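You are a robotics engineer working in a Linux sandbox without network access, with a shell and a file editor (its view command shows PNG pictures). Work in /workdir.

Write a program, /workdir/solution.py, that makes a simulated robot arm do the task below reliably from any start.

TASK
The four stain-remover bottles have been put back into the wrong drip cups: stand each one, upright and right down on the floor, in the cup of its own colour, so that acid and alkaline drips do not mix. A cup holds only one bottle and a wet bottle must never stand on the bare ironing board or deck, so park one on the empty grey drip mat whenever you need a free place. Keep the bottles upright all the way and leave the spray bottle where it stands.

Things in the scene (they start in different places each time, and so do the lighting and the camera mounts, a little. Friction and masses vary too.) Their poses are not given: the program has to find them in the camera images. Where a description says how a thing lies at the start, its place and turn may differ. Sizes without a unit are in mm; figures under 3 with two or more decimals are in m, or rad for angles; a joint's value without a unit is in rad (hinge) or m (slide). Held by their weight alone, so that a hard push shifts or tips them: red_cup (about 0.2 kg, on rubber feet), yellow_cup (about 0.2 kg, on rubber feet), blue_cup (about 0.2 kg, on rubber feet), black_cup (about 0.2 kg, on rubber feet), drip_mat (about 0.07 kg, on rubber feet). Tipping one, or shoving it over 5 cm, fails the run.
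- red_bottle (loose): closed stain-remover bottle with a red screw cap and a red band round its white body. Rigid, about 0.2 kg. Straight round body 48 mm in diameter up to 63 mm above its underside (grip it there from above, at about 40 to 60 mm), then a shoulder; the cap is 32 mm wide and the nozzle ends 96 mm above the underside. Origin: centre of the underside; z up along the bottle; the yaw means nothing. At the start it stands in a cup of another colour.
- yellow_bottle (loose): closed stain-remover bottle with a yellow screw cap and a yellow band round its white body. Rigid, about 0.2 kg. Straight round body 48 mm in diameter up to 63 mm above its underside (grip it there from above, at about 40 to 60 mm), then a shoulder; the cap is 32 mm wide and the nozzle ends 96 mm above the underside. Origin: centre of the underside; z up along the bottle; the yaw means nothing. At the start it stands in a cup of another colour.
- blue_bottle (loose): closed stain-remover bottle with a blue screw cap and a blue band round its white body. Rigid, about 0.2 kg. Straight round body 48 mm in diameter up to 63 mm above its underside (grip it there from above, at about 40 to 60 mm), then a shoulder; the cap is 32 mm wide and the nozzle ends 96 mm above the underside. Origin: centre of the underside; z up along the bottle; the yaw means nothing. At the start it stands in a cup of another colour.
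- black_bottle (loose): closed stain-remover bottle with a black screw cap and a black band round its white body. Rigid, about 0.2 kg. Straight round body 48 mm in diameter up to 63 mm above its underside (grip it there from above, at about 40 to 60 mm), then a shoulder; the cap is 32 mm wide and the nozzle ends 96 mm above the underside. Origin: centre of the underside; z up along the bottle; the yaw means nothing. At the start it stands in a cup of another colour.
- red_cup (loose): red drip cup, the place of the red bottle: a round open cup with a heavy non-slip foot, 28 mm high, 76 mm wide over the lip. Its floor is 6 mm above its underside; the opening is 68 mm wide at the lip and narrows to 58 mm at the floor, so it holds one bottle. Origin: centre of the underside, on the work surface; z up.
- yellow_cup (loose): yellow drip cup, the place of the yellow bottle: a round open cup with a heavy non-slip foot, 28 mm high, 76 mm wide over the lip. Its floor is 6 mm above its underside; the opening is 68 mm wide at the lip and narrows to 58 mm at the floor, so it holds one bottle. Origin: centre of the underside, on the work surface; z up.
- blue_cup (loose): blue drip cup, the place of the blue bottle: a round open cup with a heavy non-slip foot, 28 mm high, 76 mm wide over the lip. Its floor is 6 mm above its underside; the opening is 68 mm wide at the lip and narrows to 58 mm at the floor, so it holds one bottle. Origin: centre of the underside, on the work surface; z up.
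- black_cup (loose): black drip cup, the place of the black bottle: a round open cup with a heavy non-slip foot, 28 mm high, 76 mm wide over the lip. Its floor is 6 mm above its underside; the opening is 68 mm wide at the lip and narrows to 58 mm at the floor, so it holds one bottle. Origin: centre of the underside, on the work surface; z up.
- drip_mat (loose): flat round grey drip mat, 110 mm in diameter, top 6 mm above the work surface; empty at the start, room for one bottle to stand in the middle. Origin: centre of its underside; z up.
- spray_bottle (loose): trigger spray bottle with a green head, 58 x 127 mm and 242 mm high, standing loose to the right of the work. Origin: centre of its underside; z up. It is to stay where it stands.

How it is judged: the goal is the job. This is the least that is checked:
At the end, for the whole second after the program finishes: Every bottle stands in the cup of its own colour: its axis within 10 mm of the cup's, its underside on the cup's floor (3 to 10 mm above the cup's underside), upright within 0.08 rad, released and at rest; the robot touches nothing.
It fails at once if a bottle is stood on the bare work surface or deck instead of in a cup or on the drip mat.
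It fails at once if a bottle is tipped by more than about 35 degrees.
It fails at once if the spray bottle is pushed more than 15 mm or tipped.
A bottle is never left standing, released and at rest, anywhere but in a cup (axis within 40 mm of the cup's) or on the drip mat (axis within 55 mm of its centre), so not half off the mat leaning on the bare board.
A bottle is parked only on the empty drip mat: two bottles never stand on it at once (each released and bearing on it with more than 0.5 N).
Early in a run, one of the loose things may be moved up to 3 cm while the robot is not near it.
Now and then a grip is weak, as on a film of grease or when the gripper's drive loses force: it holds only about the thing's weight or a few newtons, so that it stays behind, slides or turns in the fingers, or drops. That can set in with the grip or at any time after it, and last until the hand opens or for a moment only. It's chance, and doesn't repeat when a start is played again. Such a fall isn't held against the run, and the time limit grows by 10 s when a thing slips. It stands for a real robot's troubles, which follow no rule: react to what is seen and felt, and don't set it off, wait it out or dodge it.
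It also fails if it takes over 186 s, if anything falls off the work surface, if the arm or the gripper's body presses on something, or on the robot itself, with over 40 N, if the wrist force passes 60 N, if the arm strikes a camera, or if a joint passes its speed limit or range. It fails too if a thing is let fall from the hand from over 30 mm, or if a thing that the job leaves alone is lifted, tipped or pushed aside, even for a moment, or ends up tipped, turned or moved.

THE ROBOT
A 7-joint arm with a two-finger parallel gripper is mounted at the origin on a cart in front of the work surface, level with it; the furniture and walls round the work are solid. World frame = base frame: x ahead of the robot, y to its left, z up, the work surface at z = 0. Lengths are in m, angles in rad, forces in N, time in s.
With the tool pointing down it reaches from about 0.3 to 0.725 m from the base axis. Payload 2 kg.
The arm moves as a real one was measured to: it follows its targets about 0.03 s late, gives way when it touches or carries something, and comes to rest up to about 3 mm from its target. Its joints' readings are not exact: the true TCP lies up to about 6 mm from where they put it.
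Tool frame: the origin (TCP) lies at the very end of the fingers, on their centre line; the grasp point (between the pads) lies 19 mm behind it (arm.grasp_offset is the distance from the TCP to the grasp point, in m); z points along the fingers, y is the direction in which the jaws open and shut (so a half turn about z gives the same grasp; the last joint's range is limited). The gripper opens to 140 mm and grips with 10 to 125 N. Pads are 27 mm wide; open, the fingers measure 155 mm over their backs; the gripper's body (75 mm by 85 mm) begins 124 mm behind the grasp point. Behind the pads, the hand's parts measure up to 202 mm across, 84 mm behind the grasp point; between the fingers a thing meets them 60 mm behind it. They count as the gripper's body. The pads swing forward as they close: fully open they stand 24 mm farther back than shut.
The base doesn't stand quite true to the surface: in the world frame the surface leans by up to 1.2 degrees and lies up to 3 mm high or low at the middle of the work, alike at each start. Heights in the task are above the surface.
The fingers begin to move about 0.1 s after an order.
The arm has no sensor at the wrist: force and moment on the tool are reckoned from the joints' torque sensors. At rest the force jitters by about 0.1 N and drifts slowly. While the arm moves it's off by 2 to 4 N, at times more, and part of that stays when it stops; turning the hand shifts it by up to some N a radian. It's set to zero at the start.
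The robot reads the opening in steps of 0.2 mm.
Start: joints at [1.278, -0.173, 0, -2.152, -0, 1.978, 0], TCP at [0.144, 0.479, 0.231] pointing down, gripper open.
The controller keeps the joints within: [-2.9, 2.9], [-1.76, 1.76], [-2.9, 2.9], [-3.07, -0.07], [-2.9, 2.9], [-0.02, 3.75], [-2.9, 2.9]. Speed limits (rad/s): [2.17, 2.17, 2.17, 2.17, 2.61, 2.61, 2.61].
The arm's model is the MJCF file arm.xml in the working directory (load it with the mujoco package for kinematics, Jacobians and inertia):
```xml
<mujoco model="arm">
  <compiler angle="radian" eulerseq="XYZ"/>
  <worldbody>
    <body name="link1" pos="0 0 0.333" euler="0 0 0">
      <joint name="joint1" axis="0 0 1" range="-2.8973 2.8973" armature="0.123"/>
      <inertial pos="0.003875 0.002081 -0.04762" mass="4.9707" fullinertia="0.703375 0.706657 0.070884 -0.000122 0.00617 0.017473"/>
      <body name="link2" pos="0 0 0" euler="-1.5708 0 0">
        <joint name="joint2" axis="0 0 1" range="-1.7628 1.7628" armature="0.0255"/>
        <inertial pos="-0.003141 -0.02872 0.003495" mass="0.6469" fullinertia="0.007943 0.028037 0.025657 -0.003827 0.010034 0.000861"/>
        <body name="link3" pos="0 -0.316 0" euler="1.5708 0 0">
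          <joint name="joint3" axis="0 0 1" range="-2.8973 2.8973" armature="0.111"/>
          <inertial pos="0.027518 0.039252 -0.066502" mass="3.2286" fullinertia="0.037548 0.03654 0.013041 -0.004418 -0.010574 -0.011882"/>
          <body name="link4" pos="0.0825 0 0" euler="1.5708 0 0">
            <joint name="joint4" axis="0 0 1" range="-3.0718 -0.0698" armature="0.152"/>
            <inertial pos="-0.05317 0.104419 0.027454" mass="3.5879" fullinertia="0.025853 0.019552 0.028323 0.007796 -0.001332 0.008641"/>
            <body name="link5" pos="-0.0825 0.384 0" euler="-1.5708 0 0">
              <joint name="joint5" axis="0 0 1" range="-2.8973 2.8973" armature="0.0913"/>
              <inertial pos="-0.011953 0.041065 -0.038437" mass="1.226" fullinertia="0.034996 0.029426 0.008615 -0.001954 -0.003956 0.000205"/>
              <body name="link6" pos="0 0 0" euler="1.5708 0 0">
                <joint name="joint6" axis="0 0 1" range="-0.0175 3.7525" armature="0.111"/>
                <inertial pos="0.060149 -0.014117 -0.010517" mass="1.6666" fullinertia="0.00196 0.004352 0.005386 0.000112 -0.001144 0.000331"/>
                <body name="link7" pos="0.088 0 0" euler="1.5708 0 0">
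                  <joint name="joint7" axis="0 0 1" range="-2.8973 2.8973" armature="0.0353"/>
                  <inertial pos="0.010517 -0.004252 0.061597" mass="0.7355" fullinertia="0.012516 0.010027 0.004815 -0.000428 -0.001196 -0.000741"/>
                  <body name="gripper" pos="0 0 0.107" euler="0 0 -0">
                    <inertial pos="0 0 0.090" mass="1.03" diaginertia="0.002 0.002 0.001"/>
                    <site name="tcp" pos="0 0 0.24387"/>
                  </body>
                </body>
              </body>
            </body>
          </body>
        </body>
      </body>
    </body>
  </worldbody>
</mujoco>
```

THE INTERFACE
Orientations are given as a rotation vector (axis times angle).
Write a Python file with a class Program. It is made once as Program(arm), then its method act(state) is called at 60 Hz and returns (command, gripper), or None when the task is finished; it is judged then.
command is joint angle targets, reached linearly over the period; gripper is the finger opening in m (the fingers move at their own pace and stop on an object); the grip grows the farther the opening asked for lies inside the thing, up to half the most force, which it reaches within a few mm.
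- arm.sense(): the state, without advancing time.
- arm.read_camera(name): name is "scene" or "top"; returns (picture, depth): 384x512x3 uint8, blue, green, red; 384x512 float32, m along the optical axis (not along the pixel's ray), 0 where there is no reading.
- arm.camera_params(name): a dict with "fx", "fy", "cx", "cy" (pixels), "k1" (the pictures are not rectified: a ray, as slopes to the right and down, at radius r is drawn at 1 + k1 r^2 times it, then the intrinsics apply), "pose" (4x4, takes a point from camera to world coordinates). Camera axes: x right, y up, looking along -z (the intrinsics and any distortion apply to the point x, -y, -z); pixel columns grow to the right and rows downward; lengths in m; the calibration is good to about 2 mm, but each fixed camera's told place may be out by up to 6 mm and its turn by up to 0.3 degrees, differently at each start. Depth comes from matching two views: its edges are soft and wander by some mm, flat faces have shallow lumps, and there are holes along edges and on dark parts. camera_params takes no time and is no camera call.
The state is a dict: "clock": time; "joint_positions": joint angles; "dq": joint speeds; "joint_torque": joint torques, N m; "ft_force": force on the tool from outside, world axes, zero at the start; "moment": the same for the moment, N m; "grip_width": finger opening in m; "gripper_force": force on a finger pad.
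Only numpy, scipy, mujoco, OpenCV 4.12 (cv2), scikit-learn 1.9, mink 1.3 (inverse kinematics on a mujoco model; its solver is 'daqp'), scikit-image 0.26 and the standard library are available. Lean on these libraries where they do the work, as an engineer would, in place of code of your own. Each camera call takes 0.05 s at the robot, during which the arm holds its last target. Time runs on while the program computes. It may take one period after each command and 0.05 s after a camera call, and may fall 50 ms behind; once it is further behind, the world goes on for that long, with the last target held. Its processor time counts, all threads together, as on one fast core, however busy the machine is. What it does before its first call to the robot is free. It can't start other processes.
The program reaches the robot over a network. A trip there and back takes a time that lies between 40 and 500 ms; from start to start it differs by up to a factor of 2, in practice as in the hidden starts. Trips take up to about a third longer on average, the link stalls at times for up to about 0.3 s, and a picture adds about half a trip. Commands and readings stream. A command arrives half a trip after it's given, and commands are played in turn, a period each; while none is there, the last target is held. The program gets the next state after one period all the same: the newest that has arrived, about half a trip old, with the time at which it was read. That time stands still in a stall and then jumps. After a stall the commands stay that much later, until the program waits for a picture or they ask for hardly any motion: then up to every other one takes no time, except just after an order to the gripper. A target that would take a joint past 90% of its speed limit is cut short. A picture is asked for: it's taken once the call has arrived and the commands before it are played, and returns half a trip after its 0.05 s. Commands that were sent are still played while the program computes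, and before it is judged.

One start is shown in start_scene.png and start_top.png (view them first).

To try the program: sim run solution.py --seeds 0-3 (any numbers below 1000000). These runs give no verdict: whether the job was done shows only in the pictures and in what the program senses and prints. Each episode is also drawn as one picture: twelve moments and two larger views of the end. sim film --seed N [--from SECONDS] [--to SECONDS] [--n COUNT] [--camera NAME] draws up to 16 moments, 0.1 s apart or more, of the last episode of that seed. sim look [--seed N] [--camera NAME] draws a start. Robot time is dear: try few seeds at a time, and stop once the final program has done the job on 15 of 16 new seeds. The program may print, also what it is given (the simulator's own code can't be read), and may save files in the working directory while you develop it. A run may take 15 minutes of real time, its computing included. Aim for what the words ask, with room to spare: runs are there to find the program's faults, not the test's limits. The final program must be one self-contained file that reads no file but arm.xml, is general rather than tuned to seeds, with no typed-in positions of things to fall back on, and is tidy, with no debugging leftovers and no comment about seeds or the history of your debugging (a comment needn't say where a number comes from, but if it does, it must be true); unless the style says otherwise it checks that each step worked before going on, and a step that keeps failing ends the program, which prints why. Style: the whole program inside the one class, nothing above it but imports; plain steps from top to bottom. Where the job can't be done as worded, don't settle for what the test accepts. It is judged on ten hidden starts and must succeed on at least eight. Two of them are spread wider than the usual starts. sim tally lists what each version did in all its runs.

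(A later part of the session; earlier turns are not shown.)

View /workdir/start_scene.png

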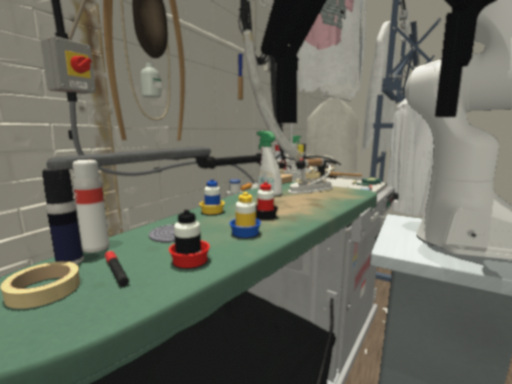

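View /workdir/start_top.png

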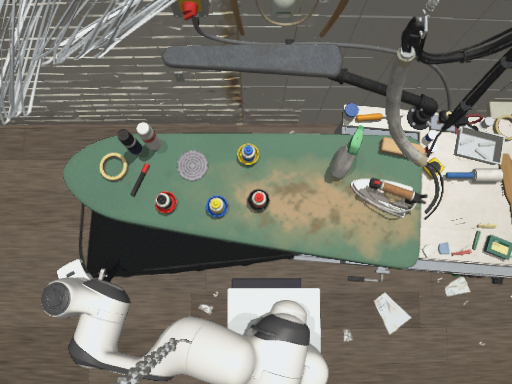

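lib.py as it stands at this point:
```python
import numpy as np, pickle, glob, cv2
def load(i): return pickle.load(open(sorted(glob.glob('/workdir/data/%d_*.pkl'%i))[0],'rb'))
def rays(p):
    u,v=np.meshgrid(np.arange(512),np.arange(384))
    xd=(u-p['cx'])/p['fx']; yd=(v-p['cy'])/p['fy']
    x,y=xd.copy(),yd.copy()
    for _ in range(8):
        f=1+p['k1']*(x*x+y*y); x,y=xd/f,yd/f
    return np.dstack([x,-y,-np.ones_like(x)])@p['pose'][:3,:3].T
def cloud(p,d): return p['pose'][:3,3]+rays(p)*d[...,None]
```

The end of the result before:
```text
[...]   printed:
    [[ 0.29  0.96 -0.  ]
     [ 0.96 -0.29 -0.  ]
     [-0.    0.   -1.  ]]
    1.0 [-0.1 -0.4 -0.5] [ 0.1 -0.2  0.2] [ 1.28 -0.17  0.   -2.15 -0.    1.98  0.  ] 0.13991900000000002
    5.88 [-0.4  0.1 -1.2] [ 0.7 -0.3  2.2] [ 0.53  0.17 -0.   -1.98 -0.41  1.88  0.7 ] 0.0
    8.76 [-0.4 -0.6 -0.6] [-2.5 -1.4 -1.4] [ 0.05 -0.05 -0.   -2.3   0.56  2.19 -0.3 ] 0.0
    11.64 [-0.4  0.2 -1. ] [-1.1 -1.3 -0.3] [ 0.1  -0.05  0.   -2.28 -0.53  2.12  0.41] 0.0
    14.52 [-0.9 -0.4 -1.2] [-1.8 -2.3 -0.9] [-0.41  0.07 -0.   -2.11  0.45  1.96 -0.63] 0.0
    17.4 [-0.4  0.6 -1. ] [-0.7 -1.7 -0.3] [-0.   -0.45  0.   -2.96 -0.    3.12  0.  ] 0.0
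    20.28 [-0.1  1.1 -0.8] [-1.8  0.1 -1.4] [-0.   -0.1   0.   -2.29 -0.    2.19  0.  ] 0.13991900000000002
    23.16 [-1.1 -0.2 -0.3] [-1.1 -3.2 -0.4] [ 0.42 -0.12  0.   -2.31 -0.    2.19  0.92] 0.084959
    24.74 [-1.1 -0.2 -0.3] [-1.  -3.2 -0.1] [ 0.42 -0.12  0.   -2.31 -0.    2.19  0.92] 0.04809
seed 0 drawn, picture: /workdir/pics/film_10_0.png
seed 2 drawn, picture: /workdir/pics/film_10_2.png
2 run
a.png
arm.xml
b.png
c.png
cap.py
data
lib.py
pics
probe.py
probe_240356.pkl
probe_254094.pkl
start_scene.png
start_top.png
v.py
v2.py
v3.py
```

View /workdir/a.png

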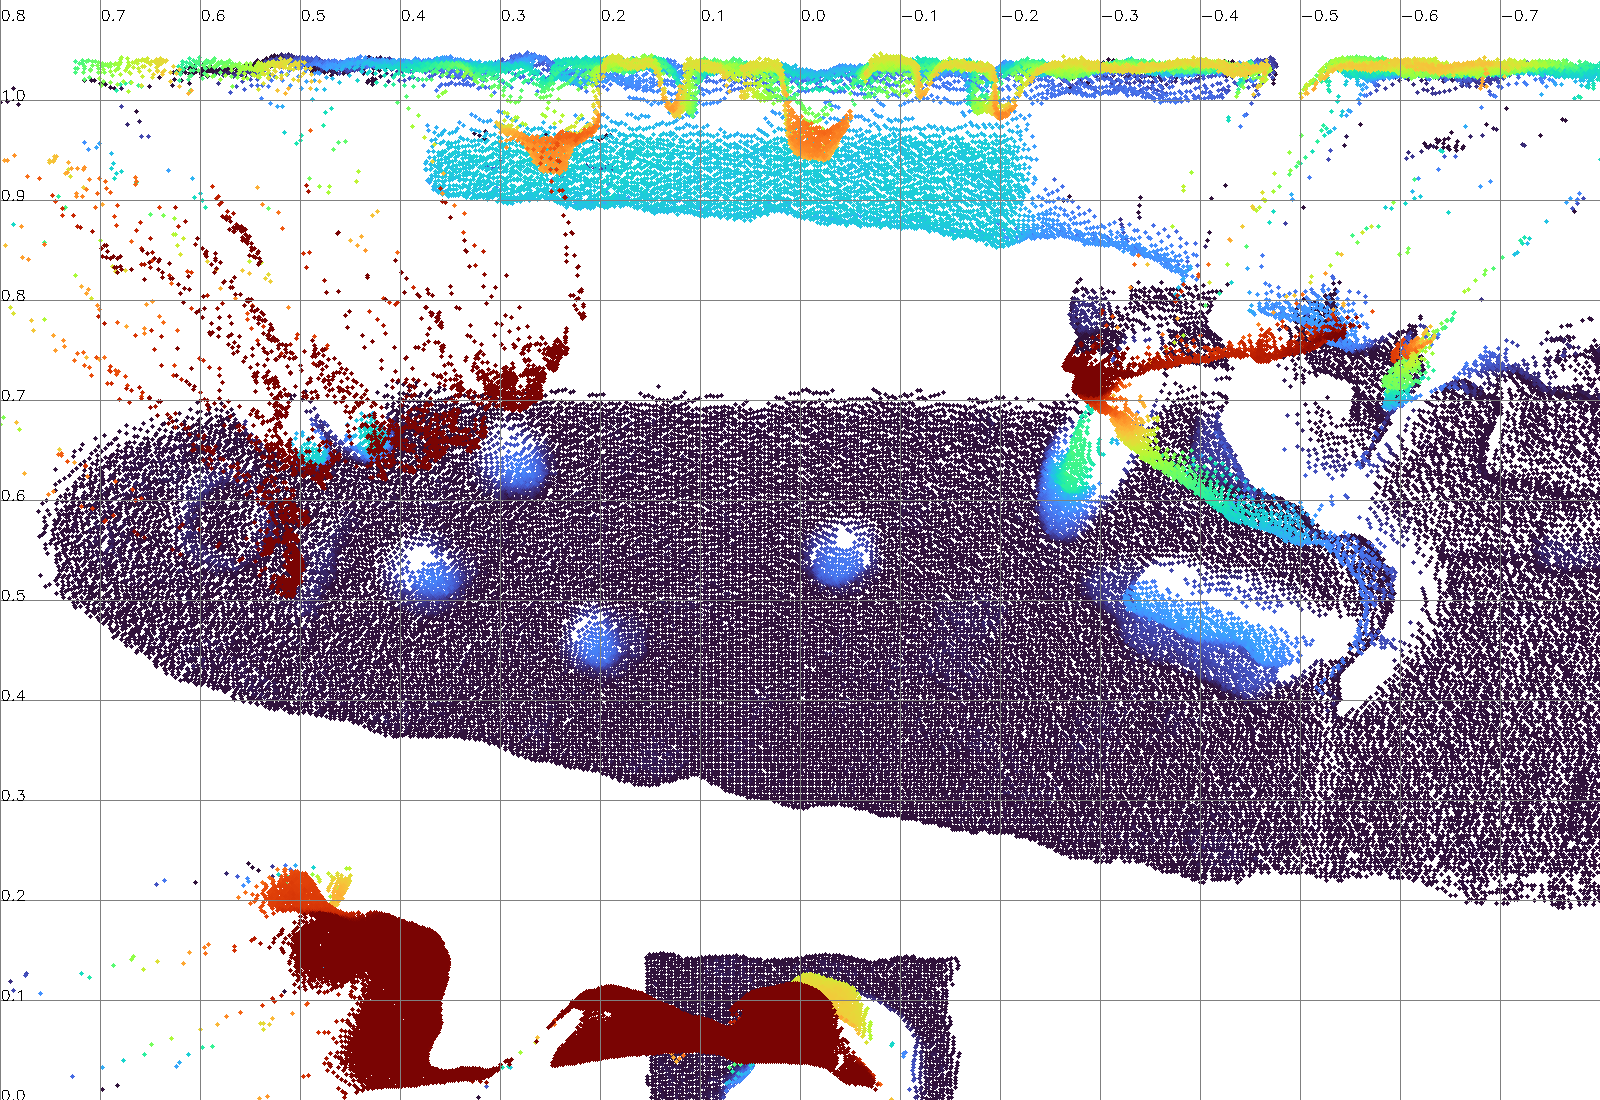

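```bash
cd /workdir; cat >> lib.py <<'E'
def proj(p,X):
    c=(np.asarray(X)-p['pose'][:3,3])@p['pose'][:3,:3]
    x,y=c[...,0]/-c[...,2],c[...,1]/c[...,2]; f=1+p['k1']*(x*x+y*y)
    return np.stack([p['cx']+p['fx']*x*f,p['cy']+p['fy']*y*f],-1)
E
cat > v4.py <<'E'
from lib import *
rows=[]
for f in sorted(glob.glob('probe_*.pkl')):
    d=pickle.load(open(f,'rb'))
    for c in ('top','scene'):
        r=[]
        for s in d['shots'][1:]:
            u=proj(d[c+'_p'],s['p']); k=5;h=40
            M=np.array([[k,0,h*k-u[0]*k],[0,k,h*k-u[1]*k]])
            o=cv2.warpAffine(s[c][0],M,(2*h*k,2*h*k),flags=cv2.INTER_CUBIC); o=(255*(o/255)**.7).astype(np.uint8); cv2.circle(o,(h*k,h*k),3,(255,0,255),-1); r.append(o)
        rows+= [np.hstack(r[:4]),np.hstack(r[4:])]
cv2.imwrite('a.png',np.vstack(rows[:4]));cv2.imwrite('b.png',np.vstack(rows[4:]))
E
python3 v4.py
```

View /workdir/a.png

View /workdir/pics/film_10_0.png

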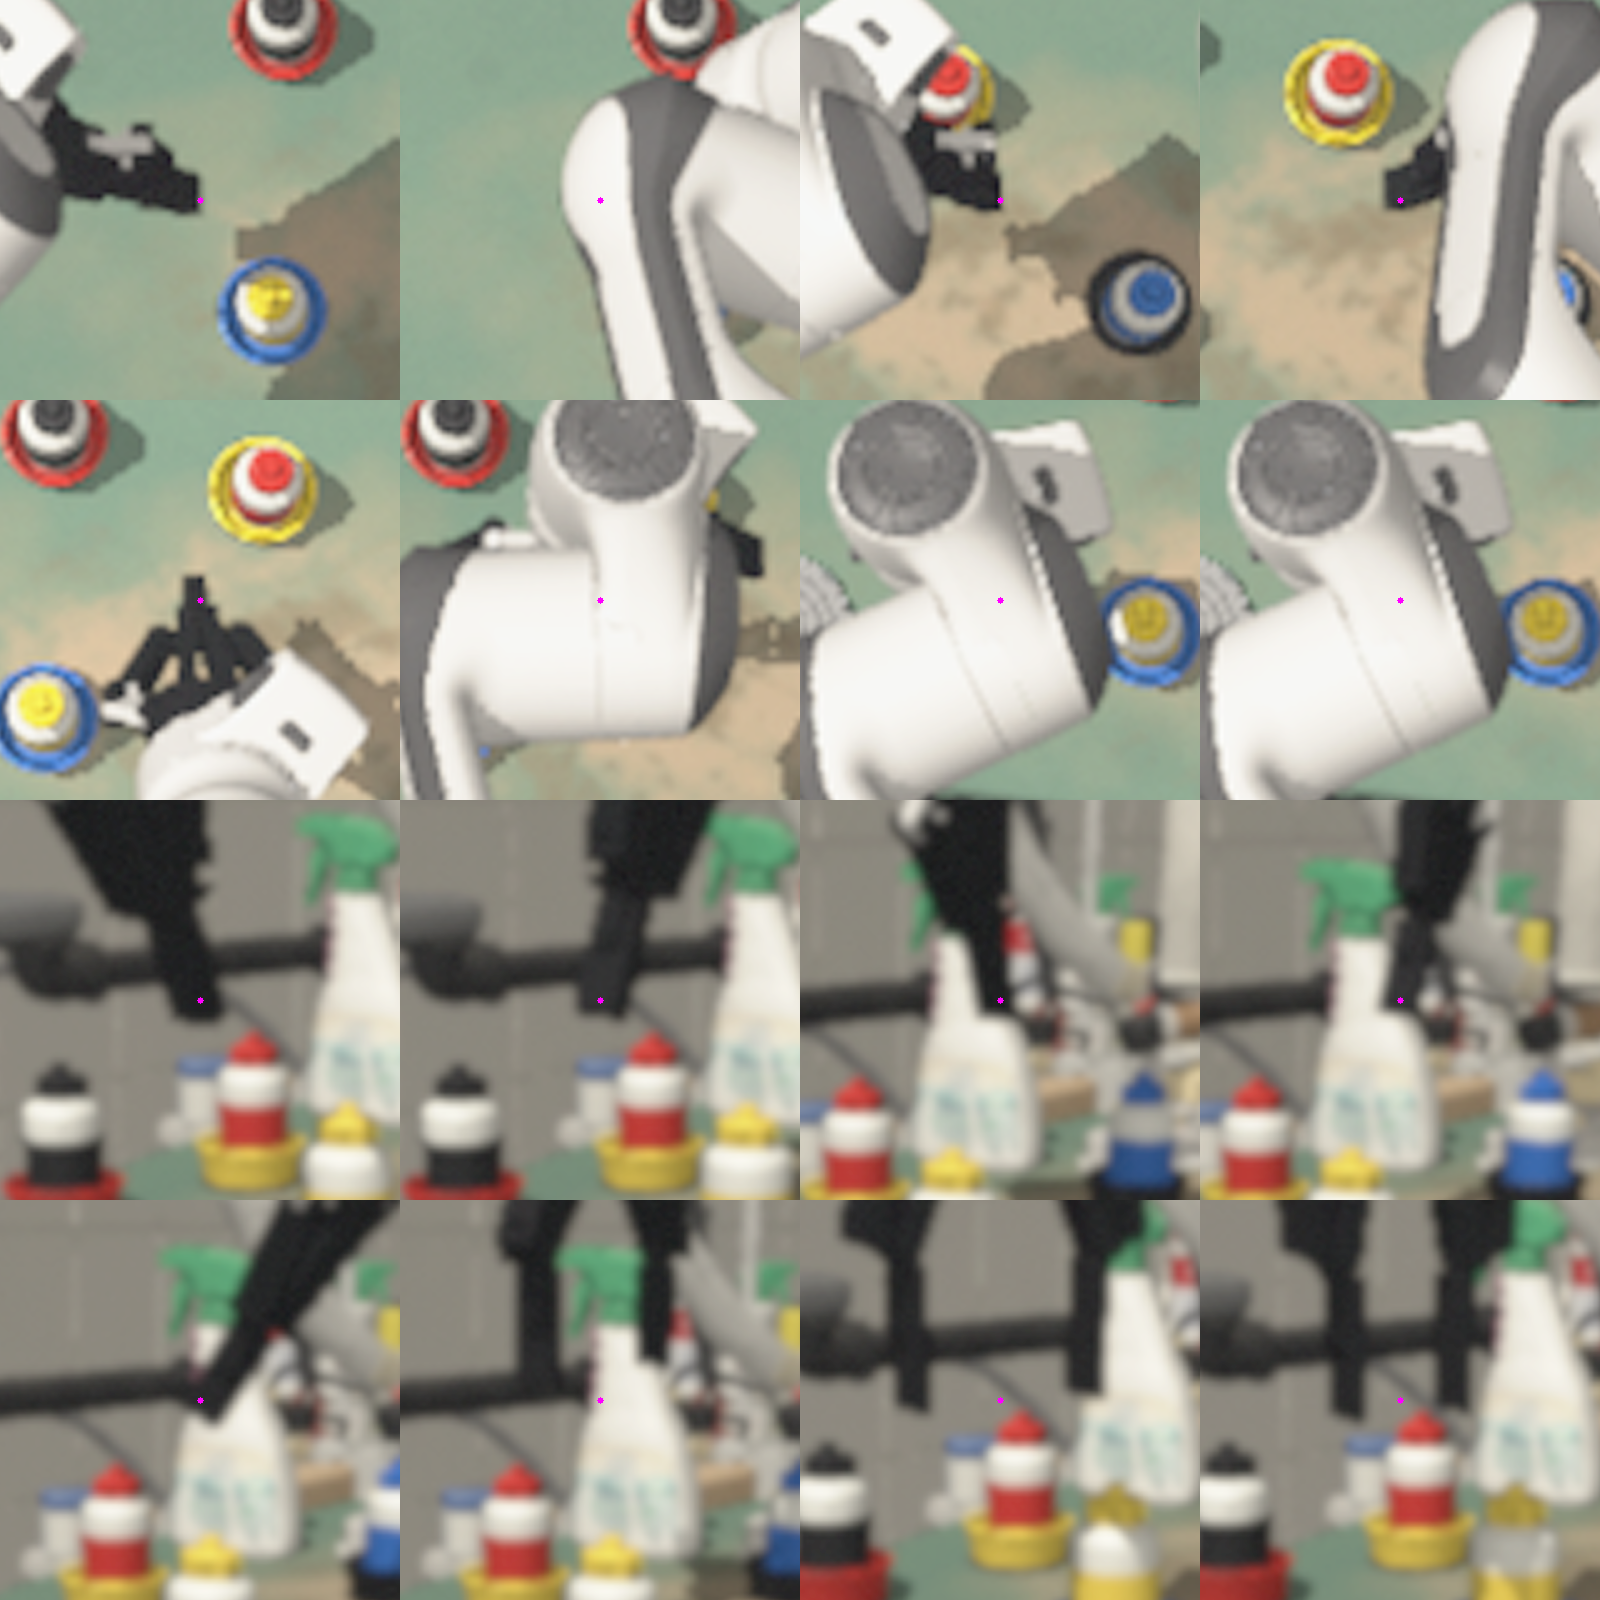

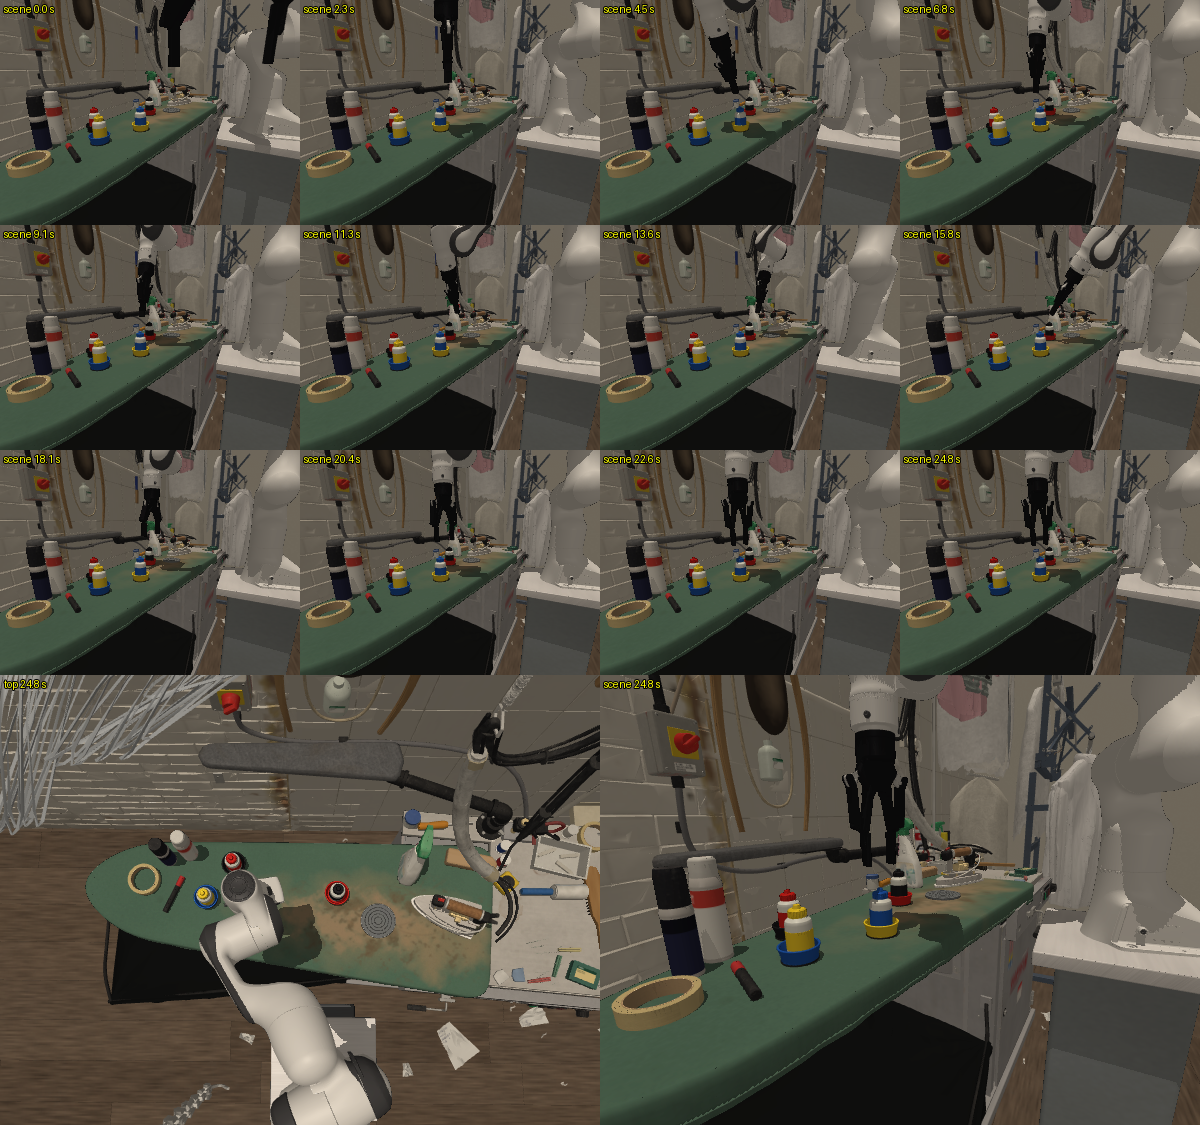

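```bash
cd /workdir; cat > solution.py <<'E'
import cv2
import mink
import mujoco
import numpy as np
from scipy import ndimage
from scipy.spatial.transform import Rotation, Slerp
from skimage.graph import route_through_array


class Program:
    """Sorts the four bottles into their own cups: look from above, move one bottle, look again."""

    COLOURS = ("red", "yellow", "blue", "black")
    DT = 1 / 60

    # Sizes of the things (m).
    BODY_R, CAP_R, CAP_Z = 0.024, 0.016, 0.080
    CUP_R, CUP_Z, MAT_R, FLOOR_Z = 0.038, 0.028, 0.055, 0.006

    # The hand (m): openings, and heights of the fingertips.
    OPEN, SQUEEZE = 0.088, 0.040
    GRIP_Z = 0.034       # above the underside of the bottle that is gripped
    HOVER_Z = 0.150      # above the board, clear of every bottle
    LOW_CARRY_Z = 0.102  # above the board, the bottle clear of the cups
    HIGH_CARRY_Z = 0.175  # above the board, the bottle clear of the other bottles

    # The map of the board: the arm's reach in front of it, in square cells.
    CELL = 0.002
    MAP_ORIGIN, MAP_SHAPE = np.array([0.24, -0.50]), (270, 550)

    class Stop(Exception):
        """The job cannot go on."""

    class Retry(Exception):
        """This move went wrong; the hand backs out and the board is looked at again."""

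    def __init__(self, arm):
        self.arm = arm
        model = mujoco.MjModel.from_xml_path("arm.xml")
        self.command = mink.Configuration(model)
        self.measured = mink.Configuration(model)
        self.tcp_task = mink.FrameTask("tcp", "site", position_cost=1.0, orientation_cost=0.5)
        self.elbow_task = mink.PostureTask(model, cost=[0, 0, 0.02, 0, 0, 0, 0])
        self.elbow_task.set_target(np.zeros(7))
        self.limits = [mink.ConfigurationLimit(model),
                       mink.VelocityLimit(model, {f"joint{i}": 1.8 for i in range(1, 8)})]
        self.grid = self.MAP_ORIGIN + self.CELL * np.moveaxis(np.indices(self.MAP_SHAPE), 0, -1)
        self.cameras = {name: arm.camera_params(name) for name in ("top", "scene")}
        self.rays = {name: self.pixel_rays(name) for name in self.cameras}
        self.eye_error = np.zeros((2, 2))
        self.opening = self.OPEN
        self.steps = self.job()

    def act(self, state):
        self.state = state
        try:
            next(self.steps)
        except StopIteration:
            return None
        except self.Stop as why:
            print(f"Stopped: {why}")
            return None
        return self.command.q, self.opening

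    # ------------------------------------------------------------------ the job

    def job(self):
        self.command.update(self.state["joint_positions"])
        self.target, self.turn = self.tcp()
        self.lookout = self.target.copy(), self.turn
        self.survey()
        yield from self.look()
        yield from self.calibrate()
        failures = 0
        while True:
            yield from self.look()
            move = self.choose_move()
            if move is None:
                print("Done: every bottle stands in its own cup.")
                return
            colour, place = move
            self.say(f"{colour} bottle: {self.place_of(colour)} -> {place}")
            try:
                yield from self.transfer(colour, place)
                yield from self.back_out()
            except self.Retry as why:
                self.say(f"{colour} bottle: {why}")
                yield from self.back_out()
                failures += 1
                if failures > 5:
                    raise self.Stop(f"moves keep failing, last: {why}")

    def choose_move(self):
        """The next (bottle, place), or None when all are home."""
        wrong = [c for c in self.COLOURS if self.place_of(c) != c]
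        if not wrong:
            return None
        astray = [c for c in wrong if self.place_of(c) is None]
        for colour in astray or wrong:
            if self.is_free(colour, colour):
                return colour, colour
        options = [(c, p) for p in ("mat",) + (self.COLOURS if astray else ())
                   for c in astray or wrong if self.is_free(p, c)]
        if not options:
            raise self.Stop("there is no free place for a bottle")
        return min(options, key=lambda o: np.linalg.norm(self.bottles[o[0]] - self.places[o[1]]))

    def place_of(self, colour):
        """The cup or mat on whose floor this bottle stands, or None."""
        for place, centre in self.places.items():
            if np.linalg.norm(self.bottles[colour] - centre) < (0.035 if place == "mat" else 0.009):
                return place
        return None

    def is_free(self, place, colour):
        """Whether no bottle but this one is in the way of the place."""
        room = self.MAT_R + self.BODY_R if place == "mat" else self.CUP_R + self.BODY_R
        return all(np.linalg.norm(xy - self.places[place]) > room
                   for other, xy in self.bottles.items() if other != colour)

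    def transfer(self, colour, place):
        start, goal = self.bottles[colour], self.places[place]
        floor = self.FLOOR_Z if self.place_of(colour) else 0.0
        yaw = self.choose_yaw(colour, start, goal)
        path, carry_z = self.plan_carry(colour, start, goal, yaw)

        # Reach round the bottle.
        self.opening = self.OPEN
        yield from self.move(self.above(start, self.HOVER_Z), self.pointing_down(yaw))
        yield from self.move(self.above(start, 0.108), speed=0.12)
        yield from self.settle()
        trim = self.trim()
        touched = yield from self.lower(self.above(start, floor + self.GRIP_Z) + trim, speed=0.06, lead=0.014)
        if touched:
            raise self.Retry("the fingers met something on the way down")

        # Grip it and lift it out.
        yield from self.set_fingers(self.SQUEEZE)
        if not self.holding():
            raise self.Retry(f"the fingers shut to {1000 * self.state['grip_width']:.0f} mm, not on the body")
        yield from self.move(self.above(start, carry_z) + trim, speed=0.06, carrying=True)
        yield from self.settle(carrying=True)

        # Carry it over the place.
        yield from self.follow([self.above(xy, carry_z) for xy in path], speed=0.13, carrying=True)
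        yield from self.move(self.above(goal, self.LOW_CARRY_Z), speed=0.08, carrying=True)
        yield from self.settle(carrying=True)
        trim = self.trim()

        # Lower it until the floor bears it, and let go.
        seat = self.above(goal, self.FLOOR_Z + self.GRIP_Z) + trim
        yield from self.move(seat + [0, 0, 0.034], speed=0.06, carrying=True)
        touched = yield from self.lower(seat - [0, 0, 0.012], speed=0.02, lead=0.005, carrying=True)
        self.say(f"touched {touched} at {1000 * (self.tcp()[0] - seat).round(4)}")
        yield from self.set_fingers(self.OPEN)

    def back_out(self):
        """Opens the hand and raises it straight up, clear of the bottles."""
        yield from self.set_fingers(self.OPEN)
        yield from self.move([*self.target[:2], max(self.target[2], self.HOVER_Z)], speed=0.12)

    def say(self, text):
        print(f"{self.state['clock']:6.1f} s  {text}")

    # ------------------------------------------------------------------ planning

    def obstacles(self, colour):
        """Points (x, y, height) of everything the hand must miss while it handles this bottle."""
        rim = self.BODY_R * np.array([[np.cos(a), np.sin(a)] for a in np.arange(12) * np.pi / 6])
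        others = [np.c_[xy + rim, np.full(12, 0.102)] for c, xy in self.bottles.items() if c != colour]
        return np.vstack([self.clutter] + others)

    def hand_clearance(self, points, xy, yaw):
        """Least sideways gap between the points and the open hand, down at gripping height."""
        local = np.abs((points[:, :2] - xy) @ Rotation.from_euler("z", yaw).as_matrix()[:2, :2])
        half = np.where(points[:, 2:] > 0.085, [0.030, 0.085], [0.014, self.OPEN / 2 + 0.010])
        return np.linalg.norm(np.maximum(local - half, 0), axis=1).min()

    def choose_yaw(self, colour, start, goal):
        """The turn of the hand that leaves most room at both ends of the move."""
        points = self.obstacles(colour)

        def merit(yaw):
            room = min(self.hand_clearance(points, xy, yaw) for xy in (start, goal))
            return min(room, 0.04) - 0.004 * abs(yaw - 0.4)

        return max(np.radians(np.arange(-80, 100, 10)), key=merit)

    def plan_carry(self, colour, start, goal, yaw):
        """A low way over the board round the other things, or else a high, straight one."""
        step = 3
        grid = self.grid[::step, ::step]
        gap = np.full(grid.shape[:2], 1.0)
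        for other, xy in self.bottles.items():
            if other != colour:
                gap = np.minimum(gap, np.linalg.norm(grid - xy, axis=-1) - 0.075)
        gap = np.minimum(gap, self.clutter_gap[::step, ::step] - 0.085)
        gap = np.minimum(gap, self.edge_gap[::step, ::step] - 0.030)
        radius = np.linalg.norm(grid, axis=-1)
        gap = np.minimum(gap, np.minimum(radius - 0.30, 0.74 - radius))
        cost = 1 + 6 * np.clip(1 - gap / 0.04, 0, 1) ** 2 + 1000 * (gap < 0)
        ends = [tuple(np.round((xy - self.MAP_ORIGIN) / (step * self.CELL)).astype(int)) for xy in (start, goal)]
        cells = tuple(np.transpose(route_through_array(cost, *ends)[0]))
        if gap[cells].min() < min(0, gap[ends[0]], gap[ends[1]]):
            return [goal], self.HIGH_CARRY_Z
        path = np.vstack([[start] * 8, grid[cells][1:-1], [goal] * 8])
        return ndimage.uniform_filter1d(path, 9, axis=0, mode="nearest"), self.LOW_CARRY_Z

    # ------------------------------------------------------------------ seeing

    def pixel_rays(self, name):
        """World direction of each pixel's ray, scaled to unit depth."""
        camera = self.cameras[name]
        matrix = np.array([[camera["fx"], 0, camera["cx"]], [0, camera["fy"], camera["cy"]], [0, 0, 1]])
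        pixels = np.moveaxis(np.indices((384, 512))[::-1], 0, -1).astype(np.float32)
        slopes = cv2.undistortPoints(pixels.reshape(-1, 1, 2), matrix, np.array([camera["k1"], 0, 0, 0]))
        x, y = slopes.reshape(384, 512, 2).transpose(2, 0, 1)
        return np.dstack([x, -y, -np.ones_like(x)]) @ camera["pose"][:3, :3].T

    def cloud(self, name, depth):
        """World points of a depth picture; NaN where there is no reading."""
        return self.cameras[name]["pose"][:3, 3] + self.rays[name] * np.where(depth > 0, depth, np.nan)[..., None]

    def sample(self, name, picture, points):
        """What a camera's picture shows at a 2D array of world points."""
        camera = self.cameras[name]
        local = (points - camera["pose"][:3, 3]) @ camera["pose"][:3, :3]
        x, y = -local[..., 0] / local[..., 2], local[..., 1] / local[..., 2]
        bend = 1 + camera["k1"] * (x * x + y * y)
        u, v = camera["cx"] + camera["fx"] * x * bend, camera["cy"] + camera["fy"] * y * bend
        return cv2.remap(picture, u.astype(np.float32), v.astype(np.float32), cv2.INTER_LINEAR)

    def board_z(self, xy):
        return np.asarray(xy) @ self.plane[:2] + self.plane[2]

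    def flatten(self, picture, height):
        """The top picture as a map, true for whatever lies this high above the board."""
        return self.sample("top", picture, np.dstack([self.grid, self.board_z(self.grid) + height]))

    def survey(self):
        """Finds the board's plane, outline and brightness."""
        planes = []
        for name in ("scene", "top"):
            picture, depth = self.arm.read_camera(name)
            points = self.cloud(name, depth)
            near = (np.abs(points - [0.52, 0, 0]) < [0.2, 0.45, 0.025]).all(axis=-1)
            if near.sum() < 500:
                raise self.Stop(f"the {name} camera does not see the board")
            rows, z = np.c_[points[near][:, :2], np.ones(near.sum())], points[near][:, 2]
            keep = np.ones(len(z), bool)
            for _ in range(6):
                plane = np.linalg.lstsq(rows[keep], z[keep], rcond=None)[0]
                off = z - rows @ plane
                keep = np.abs(off) < 2.2 * off[keep].std()
            planes.append(plane)
        self.plane = np.mean(planes, axis=0)
        self.brightness = np.median(picture[near].max(axis=-1))
        board = ndimage.binary_fill_holes(self.flatten(np.float32(points[..., 2] > -0.03), 0.0) > 0.5)
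        self.edge_gap = self.CELL * ndimage.distance_transform_edt(board)

    def tints(self, picture):
        """How much each pixel has of each colour that matters, from 0 to 1."""
        blue, green, red = cv2.split(picture.astype(np.float32) + 1)
        high, low = np.maximum(np.maximum(blue, green), red), np.minimum(np.minimum(blue, green), red)
        light, chroma = high / self.brightness, (high - low) / high

        def ramp(value, zero, one):
            return np.clip((value - zero) / (one - zero), 0, 1)

        return {
            "red": ramp((red - np.maximum(green, blue)) / high, 0.2, 0.6),
            "yellow": ramp((np.minimum(red, green) - blue) / high, 0.25, 0.6),
            "blue": ramp((blue - red) / high, 0.15, 0.55) * (blue > green),
            "black": ramp(light, 0.62, 0.36) * ramp(chroma, 0.5, 0.3),
            "white": ramp(low / self.brightness, 0.7, 1.0) * ramp(chroma, 0.3, 0.2),
            "mat": ramp(np.maximum(green - (red + blue) / 2, (red - blue) / 2) / high, 0.11, 0.04)
                   * ramp(light, 0.3, 0.45) * ramp(chroma, 0.35, 0.25),
        }

    def ring_mean(self, image, inner, outer):
        """Mean of a map over a ring round each cell."""
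        half = int(outer / self.CELL) + 2
        radius = self.CELL * np.hypot(*np.mgrid[-half:half + 1, -half:half + 1])
        ring = np.clip(np.minimum(radius - inner, outer - radius) / self.CELL + 0.5, 0, 1)
        return cv2.filter2D(image, -1, ring / ring.sum())

    def disc_score(self, tint, height, radius, rim):
        """How well a tint fills the rim of a level disc, and stops there, with the disc at each cell."""
        flat = self.flatten(tint, height)
        return self.ring_mean(flat, radius - rim, radius) - self.ring_mean(flat, radius, radius + rim)

    def peak(self, score, allowed):
        """Place, finer than a cell, and value of the best allowed score."""
        i, j = np.unravel_index(np.argmax(np.where(allowed, score, -1)[1:-1, 1:-1]), np.subtract(score.shape, 2))
        patch = score[i:i + 3, j:j + 3]
        shift = [np.clip(0.5 * (a - c) / min(a - 2 * b + c, -1e-6), -1, 1) for a, b, c in (patch[:, 1], patch[1])]
        return self.grid[i + 1, j + 1] + self.CELL * np.array(shift), patch[1, 1]

    def near(self, xy, distance):
        return np.hypot(self.grid[..., 0] - xy[0], self.grid[..., 1] - xy[1]) < distance

    def find_things(self, picture, depth):
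        """Finds cups, mat, bottles and clutter in a top picture; returns the names of those not seen."""
        tints = self.tints(picture)
        points = self.cloud("top", depth)
        height = points[..., 2] - self.board_z(points[..., :2])
        known = np.float32(np.isfinite(height))
        smooth = cv2.blur(np.float32(np.nan_to_num(height)), (5, 5)) / np.maximum(cv2.blur(known, (5, 5)), 1e-3)
        usable = (self.edge_gap > 0.02) & self.near((0, 0), 0.75)
        scores = {}

        self.places = {}
        low = self.flatten(smooth, self.CUP_Z) < 0.11
        for colour in self.COLOURS:
            score = self.disc_score(tints[colour], self.CUP_Z, self.CUP_R, 0.007)
            self.places[colour], scores[f"{colour} cup"] = self.peak(score, usable & low)
        score = self.disc_score(tints["mat"], self.FLOOR_Z, self.MAT_R, 0.012)
        self.places["mat"], scores["mat"] = self.peak(score, usable & low)

        self.bottles = {}
        cap_z = self.FLOOR_Z + self.CAP_Z
        tall = np.abs(self.flatten(smooth, cap_z) - 0.085) < 0.035
        shoulder = self.ring_mean(self.flatten(tints["white"], cap_z - 0.012), self.CAP_R + 0.003, self.BODY_R)
        for colour in self.COLOURS:
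            score = self.disc_score(tints[colour], cap_z, self.CAP_R, 0.006)
            self.bottles[colour], scores[f"{colour} bottle"] = self.peak(score, usable & tall & (shoulder > 0.3))

        clutter = np.c_[points[..., :2].reshape(-1, 2), height.ravel()]
        clutter = clutter[(clutter[:, 2] > 0.035) & (clutter[:, 2] < 0.35)]
        for xy in [*self.bottles.values(), *self.places.values()]:
            clutter = clutter[np.linalg.norm(clutter[:, :2] - xy, axis=1) > 0.06]
        cells = np.round((clutter[:, :2] - self.MAP_ORIGIN) / self.CELL).astype(int)
        inside = ((cells >= 0) & (cells < self.MAP_SHAPE)).all(axis=1)
        free = np.ones(self.MAP_SHAPE, np.uint8)
        free[tuple(cells[inside].T)] = 0
        self.clutter = clutter[inside]
        self.clutter_gap = self.CELL * cv2.distanceTransform(free, cv2.DIST_L2, 5)
        self.scores = scores
        return [name for name, score in scores.items() if score < 0.3]

    def look(self):
        """Takes the arm out of the top camera's view and finds everything."""
        yield from self.move(*self.lookout)
        for _ in range(3):
            self.picture, depth = self.arm.read_camera("top")
            missing = self.find_things(self.picture, depth)
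            yield from self.hold(0.1)
            if not missing:
                return
        raise self.Stop("cannot see: " + ", ".join(missing))

    def calibrate(self):
        """Shows the shut fingertips to the top camera at free spots to learn how camera and arm disagree."""
        self.opening = 0.0
        dark = self.flatten(self.tints(self.picture)["black"], self.HOVER_Z)
        room = self.CELL * ndimage.distance_transform_edt(dark < 0.3)
        room = np.minimum(room, np.minimum(self.clutter_gap - 0.08, self.edge_gap))
        ys = [xy[1] for xy in self.places.values()]
        rows, errors = [], []
        for y in np.linspace(max(ys), min(ys), 3):
            distance = np.linalg.norm(self.grid - [np.sqrt(0.58 ** 2 - y * y), y], axis=-1)
            merit = np.minimum(room, 0.045) - 0.1 * distance
            xy = self.grid[np.unravel_index(np.argmax(np.where(self.near((0, 0), 0.53), -1, merit)), merit.shape)]
            yaw = np.arctan2(xy[1], xy[0])
            turn = Rotation.from_euler("yz", [-0.55, yaw]) * self.pointing_down(0)
            yield from self.move(self.above(xy, self.HOVER_Z), turn)
            yield from self.settle()
            error = self.fingertip_error(self.arm.read_camera("top")[0], *self.tcp())
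            self.say(f"tip {xy.round(2)} {None if error is None else (1000 * error).round(1)}")
            if error is not None:
                rows.append([1, xy[1]])
                errors.append(error)
        if not errors:
            raise self.Stop("the top camera does not see the fingertips")
        # A shift that changes along the board; the extra row keeps that change small.
        self.eye_error = np.linalg.lstsq(np.array(rows + [[0, 0.15]]), np.array(errors + [[0, 0]]), rcond=None)[0]
        self.opening = self.OPEN

    def fingertip_error(self, picture, tcp, turn):
        """Where the top picture shows the end of the shut fingers, less where the joints put it."""
        axes = turn.as_matrix()
        upper_edge = tcp + 0.0135 * axes[:, 0]
        ahead = np.array([*axes[:2, 2], 0]) / np.linalg.norm(axes[:2, 2])
        side = np.cross([0, 0, 1], ahead)
        mm = np.arange(-40, 41)
        patch = upper_edge + 0.001 * (mm[:, None, None] * ahead + mm[None, :, None] * side)
        light = self.sample("top", picture.max(axis=-1).astype(np.float32), patch)
        finger = np.percentile(light, 3)
        dark = np.clip((light - 0.75 * np.median(light[-20:])) / (finger - 0.75 * np.median(light[-20:])), 0, 1)
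        # The template is the end of a dark bar as wide as both fingers, with light round it.
        template = np.zeros((24, 31), np.float32)
        template[:15, 8:23] = 1
        match = cv2.matchTemplate(cv2.GaussianBlur(dark.astype(np.float32), (0, 0), 0.5),
                                  cv2.GaussianBlur(template, (0, 0), 2), cv2.TM_CCOEFF_NORMED)
        if match.max() < 0.8:
            return None
        row, column = ndimage.center_of_mass(np.maximum(match - (match.max() - 0.04), 0))
        error = 0.001 * ((mm[0] + row + 14.5) * ahead + (mm[0] + column + 15) * side)[:2]
        return error if np.linalg.norm(error) < 0.025 else None

    def above(self, xy, height):
        """The arm's coordinates of the point this high above a place on the camera's map."""
        return np.array([*(xy - np.array([1, xy[1]]) @ self.eye_error), self.board_z(xy) + height])

    # ------------------------------------------------------------------ moving

    def pointing_down(self, yaw):
        return Rotation.from_euler("xz", [np.pi, yaw])

    def tcp(self):
        """Place and turn of the fingertips by the joint readings."""
        self.measured.update(self.state["joint_positions"])
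        pose = self.measured.get_transform_frame_to_world("tcp", "site")
        return pose.translation().copy(), Rotation.from_matrix(pose.rotation().as_matrix())

    def trim(self):
        """The sideways miss of the resting arm, to be added to its next targets."""
        return np.clip(self.target - self.tcp()[0], -0.003, 0.003) * [1, 1, 0]

    def holding(self):
        return abs(self.state["grip_width"] - 2 * self.BODY_R) < 0.004

    def step(self, target, turn, carrying=False):
        """One period towards a pose of the fingertips."""
        if carrying and not self.holding():
            raise self.Retry("it slipped out of the fingers")
        self.target, self.turn = np.array(target, float), turn
        self.tcp_task.set_target(mink.SE3.from_rotation_and_translation(
            mink.SO3.from_matrix(turn.as_matrix()), self.target))
        speed = mink.solve_ik(self.command, [self.tcp_task, self.elbow_task], self.DT, "daqp", 1e-6,
                              limits=self.limits)
        self.command.integrate_inplace(speed, self.DT)
        yield

    def hold(self, seconds, carrying=False):
        for _ in range(round(seconds / self.DT)):
            yield from self.step(self.target, self.turn, carrying)

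    def settle(self, carrying=False):
        """Waits until the readings show the arm at rest at its target."""
        yield from self.hold(0.2, carrying)
        for _ in range(40):
            yield from self.hold(0.05, carrying)
            if np.abs(self.state["dq"]).max() < 0.008 and np.linalg.norm(self.tcp()[0] - self.target) < 0.006:
                return

    def move(self, target, turn=None, speed=0.3, carrying=False):
        yield from self.follow([target], turn, speed, carrying)

    def follow(self, path, turn=None, speed=0.3, carrying=False):
        """Runs along a path at this mean speed, starting and ending smoothly."""
        turn = self.turn if turn is None else turn
        path = np.vstack([self.target, *path])
        lengths = np.r_[0, np.cumsum(np.linalg.norm(np.diff(path, axis=0), axis=1))]
        angle = (turn * self.turn.inv()).magnitude()
        if lengths[-1] < 1e-4 and angle < 1e-3:
            return
        turns = Slerp([0, 1], Rotation.concatenate([self.turn, turn]))
        seconds = max(lengths[-1] / speed, angle / 0.9, 2.5 * np.sqrt(lengths[-1]))
        for phase in np.linspace(0, np.pi, int(seconds / self.DT) + 2)[1:]:
            done = (1 - np.cos(phase)) / 2
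            point = [np.interp(done * lengths[-1], lengths, axis) for axis in path.T]
            yield from self.step(point, turns(done), carrying)

    def lower(self, bottom, speed, lead, carrying=False):
        """Goes down to a point, never more than `lead` ahead of the readings; True if it is stopped by a touch."""
        top = self.target.copy()
        forces = []
        z = top[2]
        for tick in range(600):
            forces.append(self.state["ft_force"][2])
            measured_z = self.tcp()[0][2]
            if np.mean(forces[-3:]) - np.median(forces[-60:]) > 6.0:
                yield from self.move([*self.target[:2], measured_z + 0.0005])
                yield from self.settle()
                return True
            if z == bottom[2] and measured_z < z + 0.003 and np.abs(self.state["dq"]).max() < 0.008:
                return False
            z = min(z, max(z - speed * self.DT * min(1, (tick + 1) / 12), measured_z - lead, bottom[2]))
            across = min(1, 4 * (top[2] - z) / (top[2] - bottom[2]))
            yield from self.step([*(top + across * (bottom - top))[:2], z], self.turn, carrying)
        return True

    def set_fingers(self, opening):
        """Orders an opening and waits until the fingers have reached it or stopped on something."""
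        if opening == self.opening:
            return
        self.opening = opening
        before = self.state["grip_width"]
        widths = []
        for _ in range(25):
            yield from self.hold(0.1)
            widths.append(self.state["grip_width"])
            stopped = len(widths) > 3 and np.ptp(widths[-3:]) < 0.0005 and abs(widths[-1] - before) > 0.002
            if abs(widths[-1] - opening) < 0.001 or (stopped and self.state["gripper_force"] > 0):
                return
E
cat > tv.py <<'E'
from lib import *
import time
from solution import Program
from scipy.spatial.transform import Rotation
np.set_printoptions(precision=1,suppress=True,linewidth=170)
class A:
    def __init__(s,d): s.d=d
    def camera_params(s,n): return s.d[n+'_p']
    def read_camera(s,n): return s.d[n][0]
X=[]
for i in range(8):
    d=load(i);p=Program(A(d));p.survey();t=time.process_time();print(i,p.find_things(*d['top'][0]),round(time.process_time()-t,3),{k:round(float(v),2) for k,v in p.scores.items()})
    for c in p.COLOURS:
        pl=min(p.places,key=lambda k:np.linalg.norm(p.places[k]-p.bottles[c]))
        print('   ',c,pl,p.bottles[c]*1000,(p.bottles[c]-p.places[pl])*1000); X.append([*(p.bottles[c]-d['top_p']['pose'][:2,3]),*(p.bottles[c]-p.places[pl])*1000])
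    print('    mat',p.places['mat']*1000)
X=np.array(X)
for k in (0,1): print(np.polyfit(X[:,k],X[:,2+k],1),X[:,2+k].mean(),X[:,2+k].std())
for f in sorted(glob.glob('probe_*.pkl')):
    d=pickle.load(open(f,'rb')); d['top']=[d['shots'][0]['top']];d['scene']=[d['shots'][0]['scene']]
    p=Program(A(d));p.survey();s=d['shots'][5];print(p.fingertip_error(s['top'][0],s['p'],Rotation.from_matrix(s['R']))*1000)
E
python3 tv.py
```

```text
0 [] 0.14 {'red cup': 0.76, 'yellow cup': 0.66, 'blue cup': 0.68, 'black cup': 0.53, 'mat': 0.87, 'red bottle': 0.73, 'yellow bottle': 0.74, 'blue bottle': 0.72, 'black bottle': 0.58}
    red yellow [504.9 150.5] [1.1 1.3]
    yellow blue [ 416.4 -173.8] [ 1.3 -1.3]
    blue black [641.4 245.2] [ 3.7 -0.9]
    black red [403.8 245.6] [-0.3 -1.5]
    mat [580.1 -82.9]
1 [] 0.139 {'red cup': 0.72, 'yellow cup': 0.72, 'blue cup': 0.65, 'black cup': 0.49, 'mat': 0.88, 'red bottle': 0.71, 'yellow bottle': 0.72, 'blue bottle': 0.73, 'black bottle': 0.54}
    red black [632.5 285.1] [2.6 1.4]
    yellow blue [523.3 368.3] [-1.  -1.7]
    blue yellow [455.4 197.8] [-0.2  0.2]
    black red [537.6 -40.9] [-0.1  1.1]
    mat [ 451.9 -172.1]
2 [] 0.14 {'red cup': 0.66, 'yellow cup': 0.66, 'blue cup': 0.71, 'black cup': 0.66, 'mat': 0.88, 'red bottle': 0.74, 'yellow bottle': 0.73, 'blue bottle': 0.76, 'black bottle': 0.61}
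    red yellow [599.7 -53.8] [-0.6 -2.3]
    yellow blue [442.3 107.9] [ 1.6 -1.1]
    blue black [ 443.8 -186.3] [-0.5  0.4]
    black red [645.8  94.2] [ 0.1 -1.3]
    mat [452.5 374.4]
3 [] 0.139 {'red cup': 0.74, 'yellow cup': 0.72, 'blue cup': 0.73, 'black cup': 0.5, 'mat': 0.87, 'red bottle': 0.71, 'yellow bottle': 0.68, 'blue bottle': 0.72, 'black bottle': 0.3}
    red yellow [430.4 175.1] [0.1 1.3]
    yellow blue [ 446.6 -165.7] [0.6 0.6]
    blue black [544.9 -65.4] [2.6 1.1]
    black blue [ 450.9 -499.2] [   4.9 -332.9]
    mat [602.9 245.6]
4 [] 0.152 {'red cup': 0.74, 'yellow cup': 0.68, 'blue cup': 0.62, 'black cup': 0.57, 'mat': 0.86, 'red bottle': 0.71, 'yellow bottle': 0.72, 'blue bottle': 0.71, 'black bottle': 0.53}
    red yellow [556.1  -0.1] [1.2 1.2]
    yellow blue [587.9 198.4] [ 2.  -0.9]
    blue black [455.8 277.5] [2.7 0.9]
    black red [513.7 116.5] [-1.2 -0.6]
    mat [434.3  21.2]
5 [] 0.149 {'red cup': 0.7, 'yellow cup': 0.64, 'blue cup': 0.63, 'black cup': 0.56, 'mat': 0.79, 'red bottle': 0.7, 'yellow bottle': 0.71, 'blue bottle': 0.72, 'black bottle': 0.5}
    red black [585.5 147.3] [3.1 0.9]
    yellow blue [451.2 371.1] [2.2 1.9]
    blue yellow [560.2 291.5] [-0.8  1. ]
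    black red [555.7 -65.9] [-0.7  1. ]
    mat [421.7  63.6]
6 ['black bottle'] 0.158 {'red cup': 0.71, 'yellow cup': 0.64, 'blue cup': 0.64, 'black cup': 0.46, 'mat': 0.88, 'red bottle': 0.69, 'yellow bottle': 0.69, 'blue bottle': 0.7, 'black bottle': 0.18}
    red yellow [566.6 137.3] [0.2 0.8]
    yellow blue [598.7 -38.1] [-0.1 -2.1]
    blue black [453.6  85.8] [1.  0.3]
    black red [ 501.8 -341.2] [  13.4 -314.9]
    mat [493.6 304.3]
7 [] 0.157 {'red cup': 0.73, 'yellow cup': 0.72, 'blue cup': 0.56, 'black cup': 0.58, 'mat': 0.86, 'red bottle': 0.71, 'yellow bottle': 0.7, 'blue bottle': 0.72, 'black bottle': 0.39}
    red yellow [449.9 123.7] [1.3 1. ]
    yellow blue [633.5  33.3] [2.4 0.2]
    blue black [ 468.  -105.4] [ 0.9 -0.8]
    black red [512.  220.5] [-1.4 -0.7]
    mat [619.  158.2]
[0.9 1.1] 1.3105098076084989 2.651315616570812
[255.  -21.4] -20.20388343430657 78.45377050151639
[2.5 3.7]
[24.5  2. ]
```

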